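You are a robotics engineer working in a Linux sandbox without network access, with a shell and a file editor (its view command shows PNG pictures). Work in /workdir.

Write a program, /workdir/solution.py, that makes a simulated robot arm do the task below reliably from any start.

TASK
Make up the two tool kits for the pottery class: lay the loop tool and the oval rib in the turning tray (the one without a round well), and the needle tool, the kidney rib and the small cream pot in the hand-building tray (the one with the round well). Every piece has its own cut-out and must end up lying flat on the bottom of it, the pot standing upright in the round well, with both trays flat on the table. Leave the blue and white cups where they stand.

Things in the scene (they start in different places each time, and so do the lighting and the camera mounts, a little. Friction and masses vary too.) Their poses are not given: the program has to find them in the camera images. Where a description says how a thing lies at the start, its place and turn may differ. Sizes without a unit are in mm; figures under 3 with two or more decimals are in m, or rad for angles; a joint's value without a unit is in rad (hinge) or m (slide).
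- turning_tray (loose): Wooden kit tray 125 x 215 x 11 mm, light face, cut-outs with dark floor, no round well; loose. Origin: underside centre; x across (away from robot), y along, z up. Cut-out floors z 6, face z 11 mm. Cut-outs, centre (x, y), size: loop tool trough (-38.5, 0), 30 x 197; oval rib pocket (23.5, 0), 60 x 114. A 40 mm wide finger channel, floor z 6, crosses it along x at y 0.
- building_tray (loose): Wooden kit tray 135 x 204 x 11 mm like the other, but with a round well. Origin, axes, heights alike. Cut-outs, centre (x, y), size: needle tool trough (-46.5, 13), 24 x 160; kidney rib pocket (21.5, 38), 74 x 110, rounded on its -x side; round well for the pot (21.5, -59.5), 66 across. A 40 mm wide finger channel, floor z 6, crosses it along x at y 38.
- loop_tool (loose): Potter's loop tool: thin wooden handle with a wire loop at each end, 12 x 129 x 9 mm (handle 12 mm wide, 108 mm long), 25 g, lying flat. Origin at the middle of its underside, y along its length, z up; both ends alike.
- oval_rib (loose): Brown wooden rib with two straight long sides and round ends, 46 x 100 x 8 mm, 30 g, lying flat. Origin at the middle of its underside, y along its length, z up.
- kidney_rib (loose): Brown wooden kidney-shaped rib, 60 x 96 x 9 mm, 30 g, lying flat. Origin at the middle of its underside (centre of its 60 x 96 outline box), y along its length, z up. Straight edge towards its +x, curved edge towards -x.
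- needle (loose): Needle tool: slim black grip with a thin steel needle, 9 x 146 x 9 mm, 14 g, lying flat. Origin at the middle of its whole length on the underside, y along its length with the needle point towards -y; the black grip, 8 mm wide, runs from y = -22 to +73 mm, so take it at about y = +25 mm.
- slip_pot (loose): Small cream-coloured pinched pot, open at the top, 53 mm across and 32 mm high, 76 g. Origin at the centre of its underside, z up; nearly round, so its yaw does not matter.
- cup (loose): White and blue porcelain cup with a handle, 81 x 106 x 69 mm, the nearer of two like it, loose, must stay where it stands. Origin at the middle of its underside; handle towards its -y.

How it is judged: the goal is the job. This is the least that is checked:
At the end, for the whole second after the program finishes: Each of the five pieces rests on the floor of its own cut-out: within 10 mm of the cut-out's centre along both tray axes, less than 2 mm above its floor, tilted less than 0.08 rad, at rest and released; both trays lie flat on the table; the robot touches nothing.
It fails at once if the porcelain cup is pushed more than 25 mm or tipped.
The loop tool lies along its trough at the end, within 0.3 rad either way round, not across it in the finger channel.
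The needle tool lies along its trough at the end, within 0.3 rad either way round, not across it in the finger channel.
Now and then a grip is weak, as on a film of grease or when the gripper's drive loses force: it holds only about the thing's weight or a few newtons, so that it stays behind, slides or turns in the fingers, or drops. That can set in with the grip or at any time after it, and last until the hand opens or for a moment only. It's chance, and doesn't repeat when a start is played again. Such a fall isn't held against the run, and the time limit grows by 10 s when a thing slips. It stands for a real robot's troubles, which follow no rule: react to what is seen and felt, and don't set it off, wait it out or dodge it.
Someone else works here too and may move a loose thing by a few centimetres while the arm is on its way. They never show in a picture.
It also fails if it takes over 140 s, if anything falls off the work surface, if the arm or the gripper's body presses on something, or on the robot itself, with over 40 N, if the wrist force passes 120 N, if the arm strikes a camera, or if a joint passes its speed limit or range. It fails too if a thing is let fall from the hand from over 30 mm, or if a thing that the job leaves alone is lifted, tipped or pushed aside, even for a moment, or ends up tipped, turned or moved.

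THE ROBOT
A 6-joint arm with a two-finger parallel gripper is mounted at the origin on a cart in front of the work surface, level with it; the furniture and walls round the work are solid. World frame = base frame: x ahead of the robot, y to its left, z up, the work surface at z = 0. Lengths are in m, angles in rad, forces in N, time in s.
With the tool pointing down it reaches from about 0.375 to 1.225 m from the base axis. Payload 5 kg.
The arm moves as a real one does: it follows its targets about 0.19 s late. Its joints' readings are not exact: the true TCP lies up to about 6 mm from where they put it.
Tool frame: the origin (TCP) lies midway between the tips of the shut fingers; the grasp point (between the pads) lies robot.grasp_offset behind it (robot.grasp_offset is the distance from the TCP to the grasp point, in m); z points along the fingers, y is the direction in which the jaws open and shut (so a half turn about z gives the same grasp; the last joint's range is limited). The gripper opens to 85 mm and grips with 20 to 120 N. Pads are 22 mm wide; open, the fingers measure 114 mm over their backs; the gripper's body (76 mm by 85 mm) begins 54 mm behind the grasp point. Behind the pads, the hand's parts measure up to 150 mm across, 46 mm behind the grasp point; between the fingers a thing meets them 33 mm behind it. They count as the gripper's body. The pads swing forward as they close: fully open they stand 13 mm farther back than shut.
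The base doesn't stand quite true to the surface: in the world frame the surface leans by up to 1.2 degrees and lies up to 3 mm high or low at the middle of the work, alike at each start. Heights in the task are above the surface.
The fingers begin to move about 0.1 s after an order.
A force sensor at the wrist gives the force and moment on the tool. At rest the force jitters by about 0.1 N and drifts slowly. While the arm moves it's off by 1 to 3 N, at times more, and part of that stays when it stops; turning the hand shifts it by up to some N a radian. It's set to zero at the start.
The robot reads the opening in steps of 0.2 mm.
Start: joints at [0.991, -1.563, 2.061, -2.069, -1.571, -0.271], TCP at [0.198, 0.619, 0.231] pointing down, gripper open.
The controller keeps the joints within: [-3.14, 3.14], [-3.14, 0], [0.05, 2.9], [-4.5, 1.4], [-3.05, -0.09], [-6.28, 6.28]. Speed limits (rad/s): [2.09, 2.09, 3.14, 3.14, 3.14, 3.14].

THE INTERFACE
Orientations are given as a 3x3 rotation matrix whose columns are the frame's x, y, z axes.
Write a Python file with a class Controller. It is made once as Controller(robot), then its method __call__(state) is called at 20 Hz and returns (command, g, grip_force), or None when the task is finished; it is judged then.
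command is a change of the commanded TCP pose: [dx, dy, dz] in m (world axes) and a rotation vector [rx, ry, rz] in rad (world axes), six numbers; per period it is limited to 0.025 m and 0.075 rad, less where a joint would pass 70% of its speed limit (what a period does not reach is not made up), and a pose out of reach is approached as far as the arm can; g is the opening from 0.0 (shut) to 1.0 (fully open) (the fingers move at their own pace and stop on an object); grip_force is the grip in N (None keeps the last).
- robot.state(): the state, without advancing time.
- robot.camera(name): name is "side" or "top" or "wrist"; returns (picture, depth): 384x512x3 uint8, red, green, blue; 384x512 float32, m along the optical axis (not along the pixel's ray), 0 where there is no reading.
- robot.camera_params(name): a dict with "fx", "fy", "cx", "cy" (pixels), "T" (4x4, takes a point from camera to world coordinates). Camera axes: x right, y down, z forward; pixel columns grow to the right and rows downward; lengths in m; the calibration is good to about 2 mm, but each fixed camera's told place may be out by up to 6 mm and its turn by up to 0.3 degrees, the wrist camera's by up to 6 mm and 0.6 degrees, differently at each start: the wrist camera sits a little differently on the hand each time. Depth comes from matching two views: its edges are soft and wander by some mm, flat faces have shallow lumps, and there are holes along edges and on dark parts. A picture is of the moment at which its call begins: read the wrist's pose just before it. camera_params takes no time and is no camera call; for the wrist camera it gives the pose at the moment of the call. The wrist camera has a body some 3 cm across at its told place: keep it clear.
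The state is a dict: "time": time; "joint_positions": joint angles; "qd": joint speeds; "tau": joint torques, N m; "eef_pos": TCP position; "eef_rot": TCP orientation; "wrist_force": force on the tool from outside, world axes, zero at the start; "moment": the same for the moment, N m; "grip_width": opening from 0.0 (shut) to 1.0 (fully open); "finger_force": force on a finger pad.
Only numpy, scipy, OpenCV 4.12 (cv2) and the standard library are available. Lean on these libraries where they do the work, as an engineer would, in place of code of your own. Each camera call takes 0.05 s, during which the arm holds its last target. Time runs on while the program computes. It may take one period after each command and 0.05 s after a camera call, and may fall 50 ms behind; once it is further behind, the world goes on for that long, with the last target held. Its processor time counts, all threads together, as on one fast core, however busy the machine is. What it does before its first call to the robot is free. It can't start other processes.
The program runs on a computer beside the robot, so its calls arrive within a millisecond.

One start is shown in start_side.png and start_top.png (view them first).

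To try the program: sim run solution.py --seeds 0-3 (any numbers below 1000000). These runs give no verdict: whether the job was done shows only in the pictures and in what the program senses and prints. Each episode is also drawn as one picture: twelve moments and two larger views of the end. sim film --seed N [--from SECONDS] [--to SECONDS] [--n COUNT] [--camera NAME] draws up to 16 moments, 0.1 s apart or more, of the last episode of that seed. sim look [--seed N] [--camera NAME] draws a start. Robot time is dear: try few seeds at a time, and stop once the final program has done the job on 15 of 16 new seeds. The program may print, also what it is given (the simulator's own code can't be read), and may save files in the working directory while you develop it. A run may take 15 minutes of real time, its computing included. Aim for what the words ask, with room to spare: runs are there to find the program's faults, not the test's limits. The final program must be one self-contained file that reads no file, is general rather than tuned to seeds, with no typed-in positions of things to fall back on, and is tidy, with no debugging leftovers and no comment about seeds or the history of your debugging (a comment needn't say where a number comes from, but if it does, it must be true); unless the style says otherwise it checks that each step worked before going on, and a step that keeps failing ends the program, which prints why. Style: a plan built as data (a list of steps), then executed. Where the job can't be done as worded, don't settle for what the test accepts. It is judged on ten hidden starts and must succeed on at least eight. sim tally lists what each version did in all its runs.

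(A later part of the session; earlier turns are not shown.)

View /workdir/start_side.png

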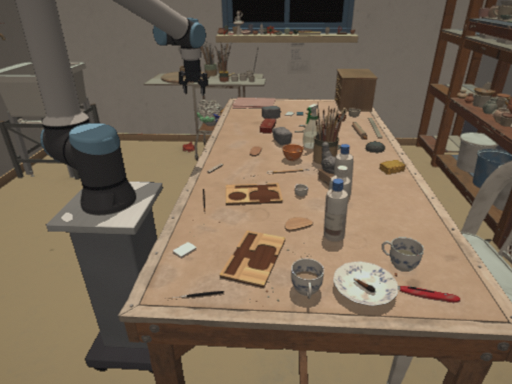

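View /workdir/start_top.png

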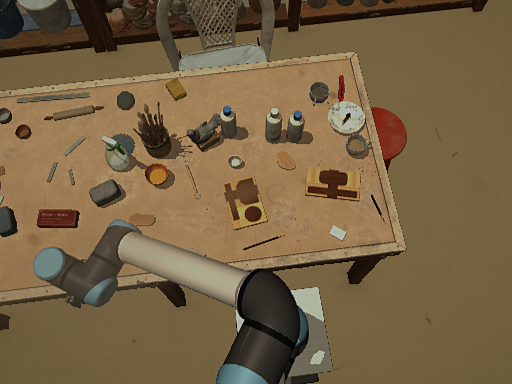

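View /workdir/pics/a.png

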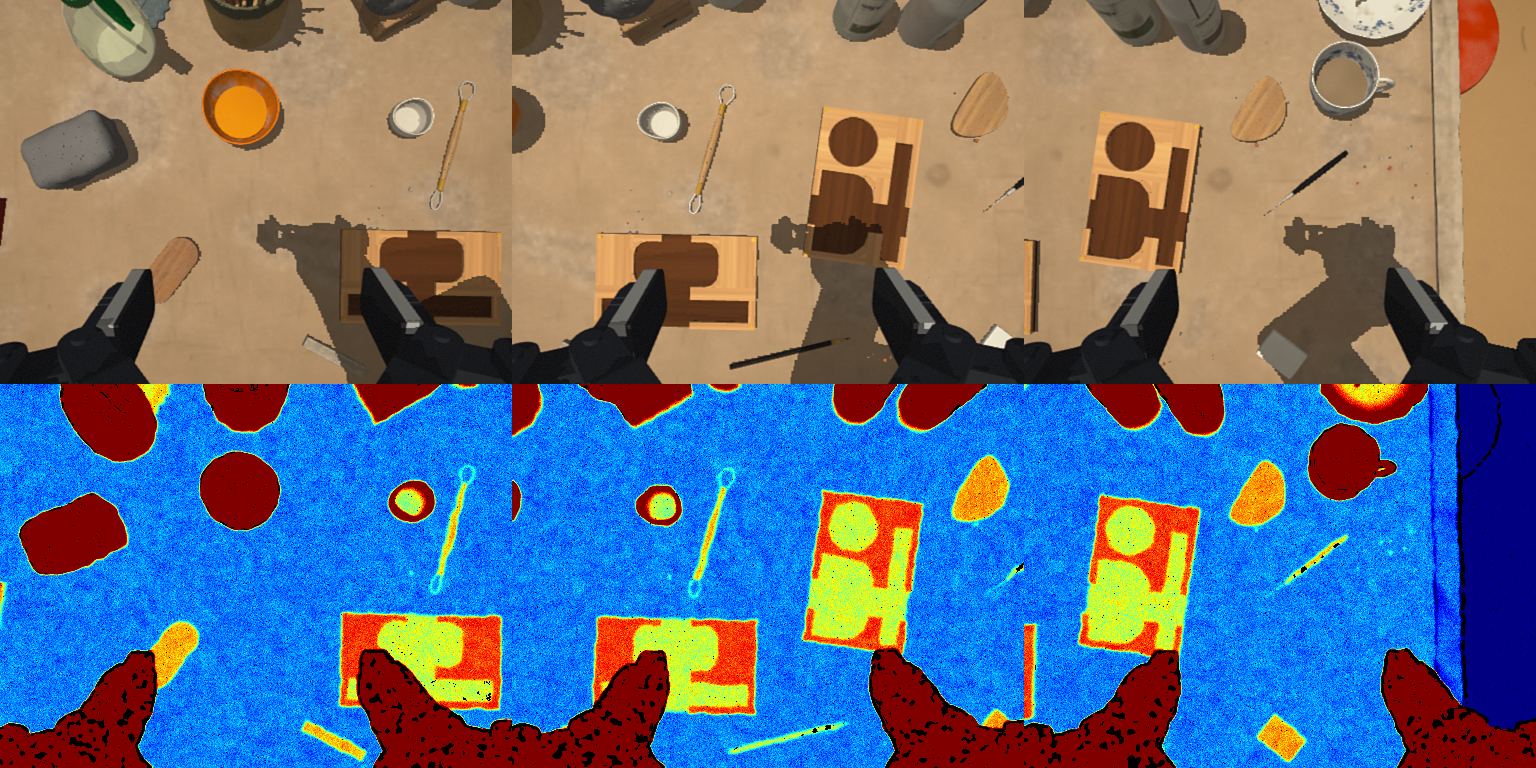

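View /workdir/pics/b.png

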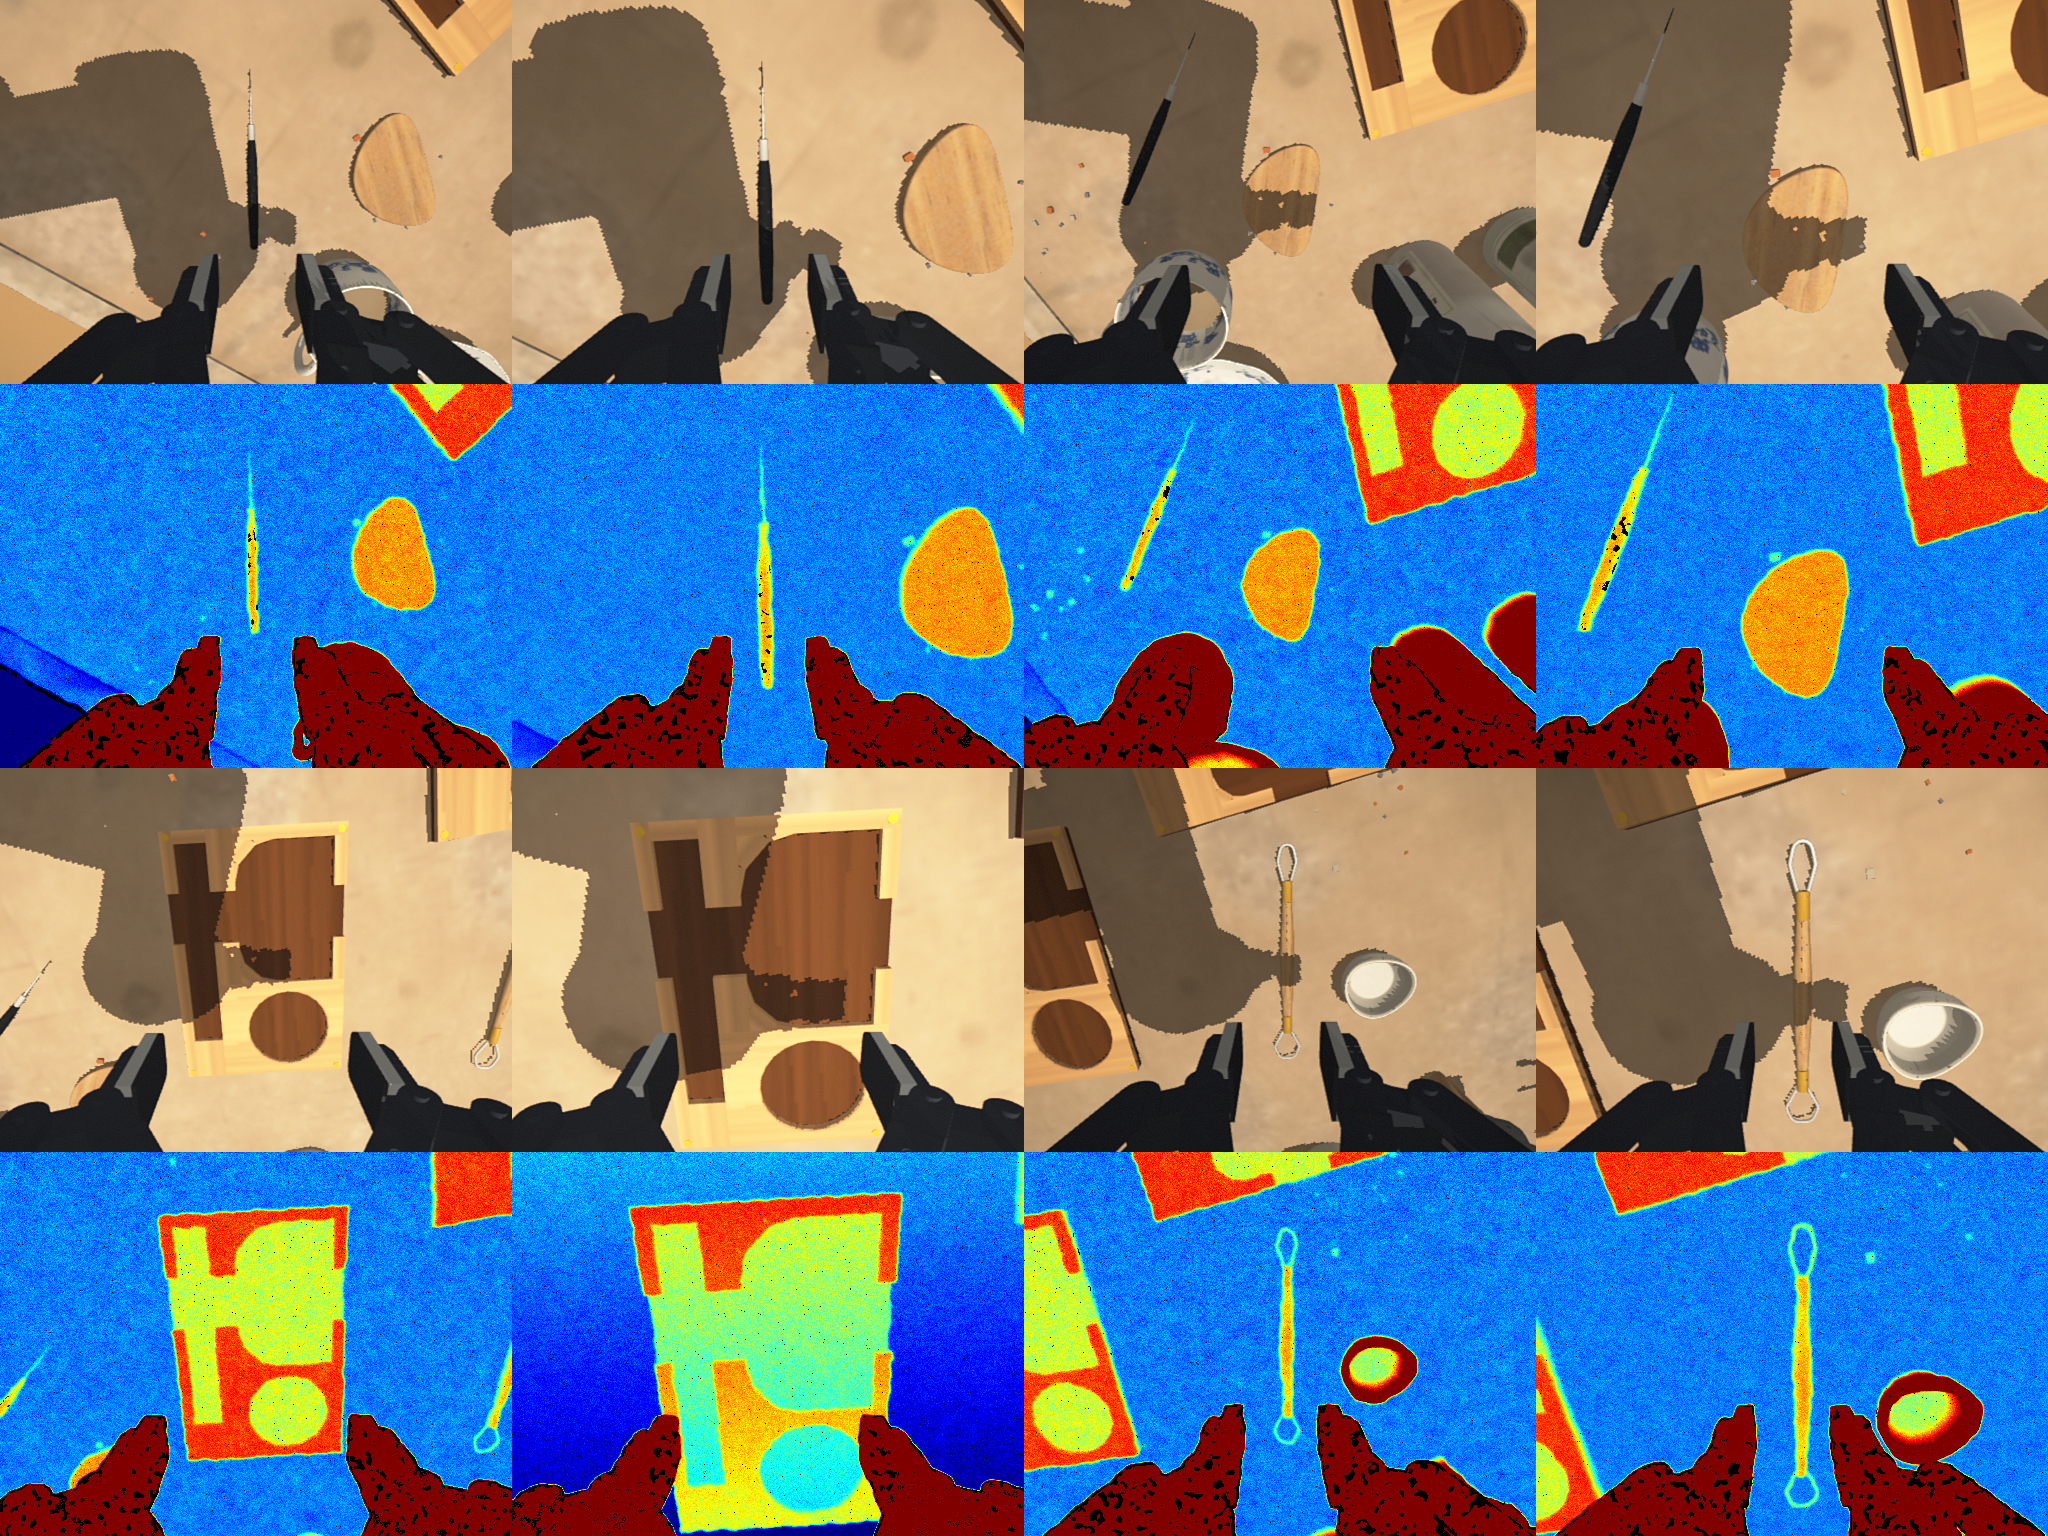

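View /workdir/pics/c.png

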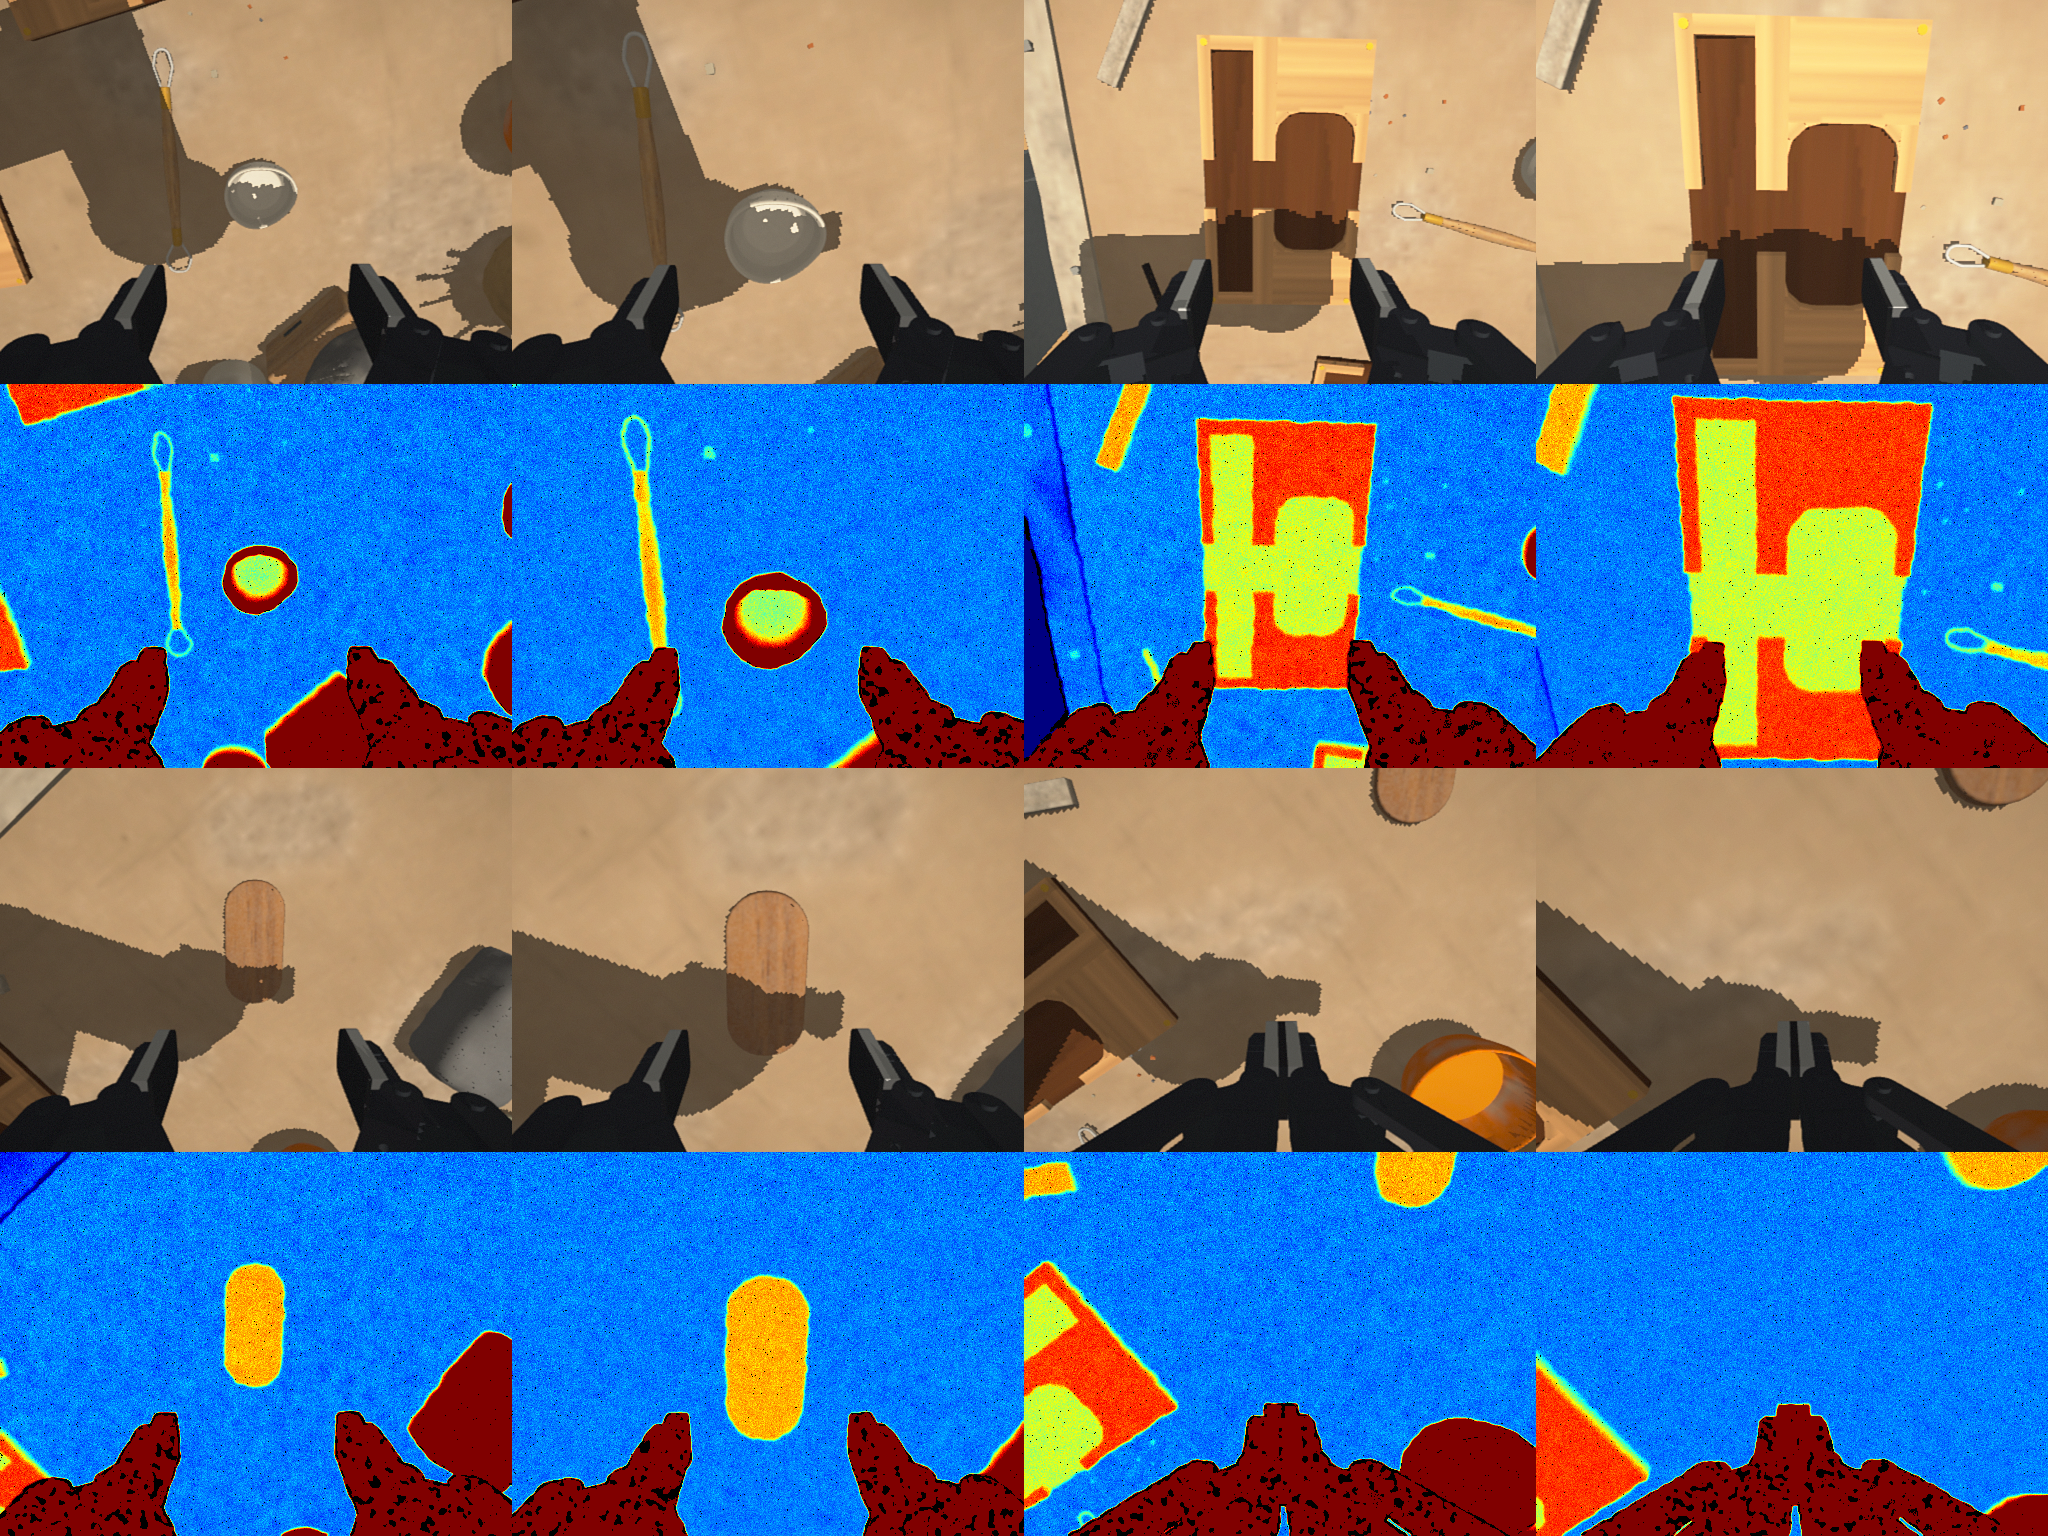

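```bash
cd /workdir; cat > dev/v2.py <<'E'
import numpy as np,cv2,pickle
np.set_printoptions(precision=1,suppress=True,linewidth=200)
V,L=pickle.load(open('dev/data/p1.pkl','rb'))
def cloud(p,dep):
    v,u=np.mgrid[:384,:512]
    P=np.stack([(u-p['cx'])/p['fx']*dep,(v-p['cy'])/p['fy']*dep,dep],-1)
    return P@p['T'][:3,:3].T+p['T'][:3,3]
o=[]
for tag,st,p,im,d in V:
    P=cloud(p,d);Q=(P-st['eef_pos'])@st['eef_rot']*1e3
    if tag.startswith('bare'):
        print(tag,(p['T'][:3,3]-st['eef_pos'])@st['eef_rot']*1e3)
        for v in range(246,306,2): print(v,[tuple(np.round(Q[v,u],1).tolist()) for u in (246,252,258,263,269)],im[v,251])
        cv2.imwrite('pics/f.png',cv2.resize(im[230:384,180:340,::-1],None,fx=5,fy=5,interpolation=cv2.INTER_NEAREST))
    if tag in('needle_low','kidney_low','build','loop_low','pot_low','turn','oval_low','pot'):
        m=(d>0)&(abs(P[...,2])<.005)
        for t in (.003,.002,.002):
            A=np.c_[P[m][:,:2],np.ones(m.sum())];c=np.linalg.lstsq(A,P[m][:,2],rcond=None)[0]
            h=P[...,2]-(P[...,:2])@c[:2]-c[2];m=(d>0)&(abs(h)<t)
        ok=(d>0)&(h<.045)&(abs(Q[...,0])<119)&(abs(Q[...,1])<119)
        i=np.round(120-Q[ok][:,0]).astype(int)*240+np.round(120+Q[ok][:,1]).astype(int)
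        S=np.bincount(i,h[ok]*1e3,57600).reshape(240,240);N=np.bincount(i,None,57600).reshape(240,240)*1.
        H=cv2.GaussianBlur(S,(0,0),.7)/(cv2.GaussianBlur(N,(0,0),.7)+1e-9)
        np.save('dev/data/H_'+tag,H)
        z=cv2.applyColorMap(np.clip((H+1)/(35 if 'pot' in tag else 13)*255,0,255).astype('u1'),cv2.COLORMAP_JET)
        o.append(cv2.resize(z,None,fx=2,fy=2,interpolation=cv2.INTER_NEAREST))
cv2.imwrite('pics/a.png',np.vstack([np.hstack(o[:4]),np.hstack(o[4:])]))
for st,p,g in L[150:175]+L[470:500]: print(round(st['time'],2),g,round(st['grip_width']*85,1),end=' | ')
E
python3 dev/v2.py
```

View /workdir/pics/a.png

View /workdir/pics/f.png

```text
bare [  77.     0.4 -141.8]
246 [(-39.4, -4.5, 99.0), (-39.5, -0.0, 99.2), (-39.6, 4.4, 99.3), (-39.1, 8.2, 98.4), (-39.9, 12.7, 99.9)] [91 75 56]
248 [(-41.2, -4.5, 99.1), (-41.2, -0.0, 99.2), (-41.1, 4.5, 99.1), (-40.9, 8.2, 98.7), (-41.3, 12.7, 99.4)] [98 81 60]
250 [(-41.0, -4.5, 95.5), (-42.2, -0.0, 97.8), (-42.0, 4.4, 97.4), (77.0, 0.4, -141.8), (-41.8, 12.6, 97.1)] [90 72 55]
252 [(77.0, 0.4, -141.8), (-21.9, 0.0, 54.3), (77.0, 0.4, -141.8), (77.0, 0.4, -141.8), (77.0, 0.4, -141.8)] [167 135 100]
254 [(4.5, -2.5, -0.1), (5.6, 0.1, -2.2), (77.0, 0.4, -141.8), (5.4, 4.9, -1.8), (2.7, 7.8, 3.5)] [81 83 78]
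256 [(7.0, -2.4, -6.8), (7.4, 0.1, -7.5), (77.0, 0.4, -141.8), (7.6, 4.8, -7.8), (7.0, 7.3, -6.8)] [86 85 81]
258 [(7.3, -2.4, -9.0), (7.3, 0.1, -9.1), (77.0, 0.4, -141.8), (7.4, 4.7, -9.3), (6.8, 7.3, -8.2)] [85 82 80]
260 [(7.1, -2.3, -10.4), (7.6, 0.1, -11.5), (77.0, 0.4, -141.8), (7.5, 4.7, -11.2), (7.1, 7.2, -10.4)] [86 85 80]
262 [(7.5, -2.3, -12.9), (7.3, 0.1, -12.6), (77.0, 0.4, -141.8), (6.9, 4.6, -11.9), (7.2, 7.1, -12.4)] [85 85 78]
264 [(7.4, -2.3, -14.4), (7.8, 0.1, -15.1), (77.0, 0.4, -141.8), (6.4, 4.6, -12.6), (7.3, 7.0, -14.2)] [86 85 79]
266 [(7.2, -2.2, -15.6), (7.3, 0.1, -15.8), (7.4, 2.5, -16.0), (6.8, 4.6, -14.9), (7.4, 6.9, -15.9)] [86 86 80]
268 [(7.0, -2.2, -17.0), (7.6, 0.2, -18.0), (7.5, 2.5, -17.9), (7.0, 4.5, -16.8), (8.4, 6.7, -19.5)] [85 84 81]
270 [(6.9, -2.2, -18.3), (8.1, 0.2, -20.4), (7.8, 2.5, -19.9), (7.3, 4.4, -19.1), (7.5, 6.8, -19.3)] [84 85 78]
272 [(7.2, -2.2, -20.4), (7.4, 0.2, -20.7), (7.8, 2.5, -21.4), (7.5, 4.4, -21.0), (7.7, 6.7, -21.3)] [86 85 80]
274 [(7.5, -2.1, -22.4), (7.6, 0.2, -22.6), (7.6, 2.4, -22.6), (8.3, 4.3, -23.8), (7.0, 6.7, -21.5)] [85 84 78]
276 [(6.8, -2.1, -22.7), (7.5, 0.2, -23.9), (7.9, 2.4, -24.4), (7.1, 4.3, -23.1), (7.9, 6.5, -24.5)] [85 84 79]
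278 [(7.6, -2.1, -25.4), (7.7, 0.2, -25.6), (6.8, 2.4, -24.1), (7.6, 4.3, -25.5), (7.5, 6.5, -25.3)] [87 87 81]
280 [(7.5, -2.1, -26.7), (7.5, 0.2, -26.6), (7.1, 2.4, -26.0), (6.9, 4.3, -25.7), (7.0, 6.5, -25.8)] [86 85 80]
282 [(7.9, -2.0, -28.7), (7.7, 0.2, -28.4), (7.0, 2.4, -27.2), (6.8, 4.2, -27.0), (7.3, 6.4, -27.7)] [85 81 79]
284 [(7.1, -2.0, -28.8), (6.8, 0.2, -28.3), (7.1, 2.4, -28.7), (6.8, 4.2, -28.2), (7.8, 6.3, -29.9)] [85 84 80]
286 [(7.0, -2.0, -29.9), (7.5, 0.2, -30.7), (8.0, 2.3, -31.5), (7.1, 4.1, -30.1), (7.4, 6.3, -30.6)] [86 86 81]
288 [(7.1, -2.0, -31.4), (7.5, 0.2, -32.0), (7.3, 2.3, -31.7), (7.1, 4.1, -31.4), (7.6, 6.2, -32.2)] [85 84 79]
290 [(7.2, -1.9, -32.8), (6.8, 0.2, -32.2), (6.7, 2.3, -32.0), (7.0, 4.1, -32.5), (7.0, 6.2, -32.4)] [85 84 79]
292 [(8.6, -1.9, -36.3), (7.1, 0.2, -33.9), (6.9, 2.3, -33.5), (7.5, 4.0, -34.6), (6.7, 6.2, -33.3)] [83 83 79]
294 [(6.9, -1.9, -34.8), (7.0, 0.2, -35.0), (7.3, 2.3, -35.4), (6.9, 4.0, -34.9), (7.5, 6.0, -35.8)] [87 85 79]
296 [(7.7, -1.9, -37.2), (6.9, 0.2, -36.0), (77.0, 0.4, -141.8), (7.5, 3.9, -36.9), (7.5, 6.0, -37.0)] [86 85 81]
298 [(7.8, -1.8, -38.6), (8.0, 0.2, -38.9), (6.8, 2.2, -37.0), (7.4, 3.9, -38.0), (7.2, 6.0, -37.6)] [87 86 82]
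300 [(7.7, -1.8, -39.6), (7.2, 0.2, -38.8), (6.7, 2.2, -38.1), (6.8, 3.9, -38.3), (7.2, 5.9, -38.8)] [93 90 86]
302 [(7.6, -1.8, -40.5), (5.7, 0.2, -37.9), (6.2, 2.2, -38.5), (5.0, 4.0, -36.8), (9.0, 5.7, -42.6)] [95 92 87]
304 [(8.2, -1.8, -42.5), (5.6, 0.2, -38.8), (5.1, 2.2, -38.1), (5.4, 3.9, -38.5), (8.2, 5.7, -42.6)] [49 48 49]
bare_low [  77.     0.4 -141.8]
246 [(-1.0, -2.9, 19.6), (-0.9, 0.1, 19.3), (-0.8, 3.1, 19.0), (-0.7, 5.6, 18.9), (-0.8, 8.6, 19.1)] [90 75 57]
248 [(-2.2, -2.9, 19.8), (-2.0, 0.1, 19.3), (-2.0, 3.1, 19.2), (-1.9, 5.6, 19.0), (-1.9, 8.6, 19.0)] [92 76 60]
250 [(-2.8, -2.9, 18.6), (-2.9, 0.1, 18.9), (-2.7, 3.1, 18.4), (-3.6, 5.6, 20.3), (-2.8, 8.6, 18.6)] [91 75 58]
252 [(-1.1, -2.8, 13.1), (2.3, 0.1, 6.4), (0.9, 2.9, 9.2), (-0.7, 5.4, 12.4), (0.9, 8.1, 9.1)] [90 75 58]
254 [(6.6, -2.5, -4.1), (7.3, 0.1, -5.4), (7.4, 2.7, -5.7), (7.1, 4.8, -5.2), (5.4, 7.6, -1.8)] [83 82 78]
256 [(7.5, -2.4, -7.6), (7.8, 0.1, -8.3), (7.3, 2.7, -7.4), (7.1, 4.8, -7.0), (6.5, 7.4, -5.8)] [81 81 77]
258 [(6.7, -2.4, -7.9), (7.6, 0.1, -9.7), (7.5, 2.6, -9.5), (7.2, 4.7, -8.9), (6.6, 7.3, -7.8)] [83 83 78]
260 [(7.6, -2.3, -11.3), (7.8, 0.1, -11.7), (7.6, 2.6, -11.3), (6.9, 4.7, -10.1), (6.9, 7.2, -10.1)] [82 81 77]
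262 [(7.3, -2.3, -12.5), (8.0, 0.1, -13.8), (7.5, 2.6, -12.9), (7.1, 4.6, -12.1), (7.6, 7.0, -13.1)] [81 81 75]
264 [(8.0, -2.2, -15.4), (7.1, 0.1, -13.9), (6.8, 2.6, -13.3), (7.2, 4.6, -14.0), (7.6, 7.0, -14.7)] [82 81 74]
266 [(6.9, -2.3, -15.2), (6.6, 0.1, -14.7), (7.5, 2.5, -16.2), (7.4, 4.5, -16.1), (7.5, 6.9, -16.2)] [81 80 75]
268 [(7.4, -2.2, -17.7), (7.3, 0.2, -17.4), (7.9, 2.5, -18.5), (7.0, 4.5, -16.9), (77.0, 0.4, -141.8)] [80 80 76]
270 [(7.6, -2.2, -19.6), (7.3, 0.2, -19.0), (7.9, 2.5, -20.0), (7.3, 4.4, -19.0), (7.7, 6.7, -19.7)] [81 80 76]
272 [(7.3, -2.2, -20.5), (7.2, 0.2, -20.3), (7.0, 2.5, -20.0), (7.5, 4.4, -20.8), (6.9, 6.8, -19.9)] [78 78 73]
274 [(8.4, -2.1, -23.9), (7.8, 0.2, -23.0), (7.5, 2.4, -22.3), (7.4, 4.4, -22.2), (7.4, 6.6, -22.1)] [81 80 75]
276 [(7.4, -2.1, -23.6), (7.7, 0.2, -24.1), (6.9, 2.4, -22.8), (6.9, 4.3, -22.8), (8.0, 6.5, -24.7)] [80 79 74]
278 [(8.0, -2.1, -26.2), (7.8, 0.2, -25.7), (7.1, 2.4, -24.6), (7.8, 4.2, -25.8), (7.5, 6.5, -25.3)] [81 80 75]
280 [(7.6, -2.0, -26.9), (7.5, 0.2, -26.6), (7.1, 2.4, -26.0), (6.9, 4.3, -25.6), (7.1, 6.5, -26.0)] [81 80 74]
282 [(7.2, -2.0, -27.6), (7.8, 0.2, -28.5), (6.5, 2.4, -26.4), (6.9, 4.2, -27.1), (7.3, 6.4, -27.7)] [81 80 75]
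284 [(8.1, -2.0, -30.4), (8.1, 0.2, -30.4), (6.8, 2.4, -28.2), (7.3, 4.2, -29.0), (7.6, 6.3, -29.6)] [82 80 76]
286 [(7.5, -2.0, -30.7), (7.4, 0.2, -30.6), (7.3, 2.3, -30.4), (7.5, 4.1, -30.7), (7.8, 6.2, -31.3)] [80 79 76]
288 [(7.9, -1.9, -32.6), (8.1, 0.2, -33.0), (7.6, 2.3, -32.2), (7.7, 4.1, -32.3), (7.0, 6.2, -31.3)] [80 79 74]
290 [(8.2, -1.9, -34.3), (7.7, 0.2, -33.6), (6.8, 2.3, -32.1), (7.5, 4.0, -33.3), (7.5, 6.2, -33.2)] [82 80 77]
292 [(7.6, -1.9, -34.7), (7.5, 0.2, -34.5), (7.0, 2.3, -33.8), (7.4, 4.0, -34.3), (6.8, 6.2, -33.5)] [80 80 75]
294 [(8.0, -1.9, -36.6), (7.2, 0.2, -35.4), (7.1, 2.3, -35.1), (7.2, 4.0, -35.3), (7.3, 6.1, -35.5)] [81 79 74]
296 [(7.1, -1.9, -36.4), (7.8, 0.2, -37.5), (7.2, 2.2, -36.4), (7.8, 3.9, -37.3), (7.1, 6.0, -36.3)] [81 79 75]
298 [(7.4, -1.9, -38.0), (7.5, 0.2, -38.2), (7.4, 2.2, -37.9), (7.1, 3.9, -37.5), (7.2, 6.0, -37.7)] [83 82 77]
300 [(8.1, -1.8, -40.1), (6.5, 0.2, -37.9), (6.0, 2.2, -37.1), (5.8, 4.0, -36.8), (6.9, 5.9, -38.4)] [88 87 84]
302 [(8.6, -1.8, -42.0), (5.3, 0.2, -37.3), (6.2, 2.2, -38.5), (5.7, 3.9, -37.8), (8.8, 5.7, -42.4)] [90 88 83]
304 [(8.4, -1.8, -42.9), (5.9, 0.2, -39.3), (5.4, 2.2, -38.5), (4.9, 3.9, -37.8), (8.2, 5.7, -42.5)] [46 47 46]
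7.65 0.4 34.0 | 7.7 0.4 34.0 | 7.75 0.4 34.0 | 7.8 0.4 34.0 | 7.85 0.4 34.0 | 7.9 0.4 34.0 | 7.95 0.4 34.0 | 8.0 0.4 34.0 | 8.05 0.4 34.0 | 8.1 0.4 34.0 | 8.15 0.4 34.0 | 8.2 0.4 34.0 | 8.25 0.4 34.0 | 8.3 0.4 34.0 | 8.35 0.4 34.0 | 8.4 0.4 34.0 | 8.45 0.4 34.0 | 8.5 0.4 34.0 | 8.55 0.4 34.0 | 8.6 0.4 34.0 | 8.65 0.4 34.0 | 8.7 0.4 34.0 | 8.75 0.4 34.0 | 8.8 0.4 34.0 | 8.9 0.4 34.0 | 24.35 0 17.5 | 24.4 0 10.0 | 24.45 0 2.5 | 24.5 0 0.0 | 24.55 0 0.0 | 24.6 0 0.0 | 24.65 0 0.0 | 24.7 0 0.0 | 24.75 0 0.0 | 24.8 0 0.0 | 24.85 0 0.0 | 24.9 0 0.0 | 25.0 0 0.0 | 25.05 0 0.0 | 25.1 0 0.0 | 25.15 0 0.0 | 25.2 0 0.0 | 25.25 0 0.0 | 25.3 0 0.0 | 25.35 0 0.0 | 25.4 0 0.0 | 25.45 0 0.0 | 25.5 0 0.0 | 25.55 0 0.0 | 25.6 0 0.0 | 25.65 0 0.0 | 25.75 0 0.0 | 25.8 0 0.0 | 25.85 0 0.0 | 25.9 0 0.0 |
```

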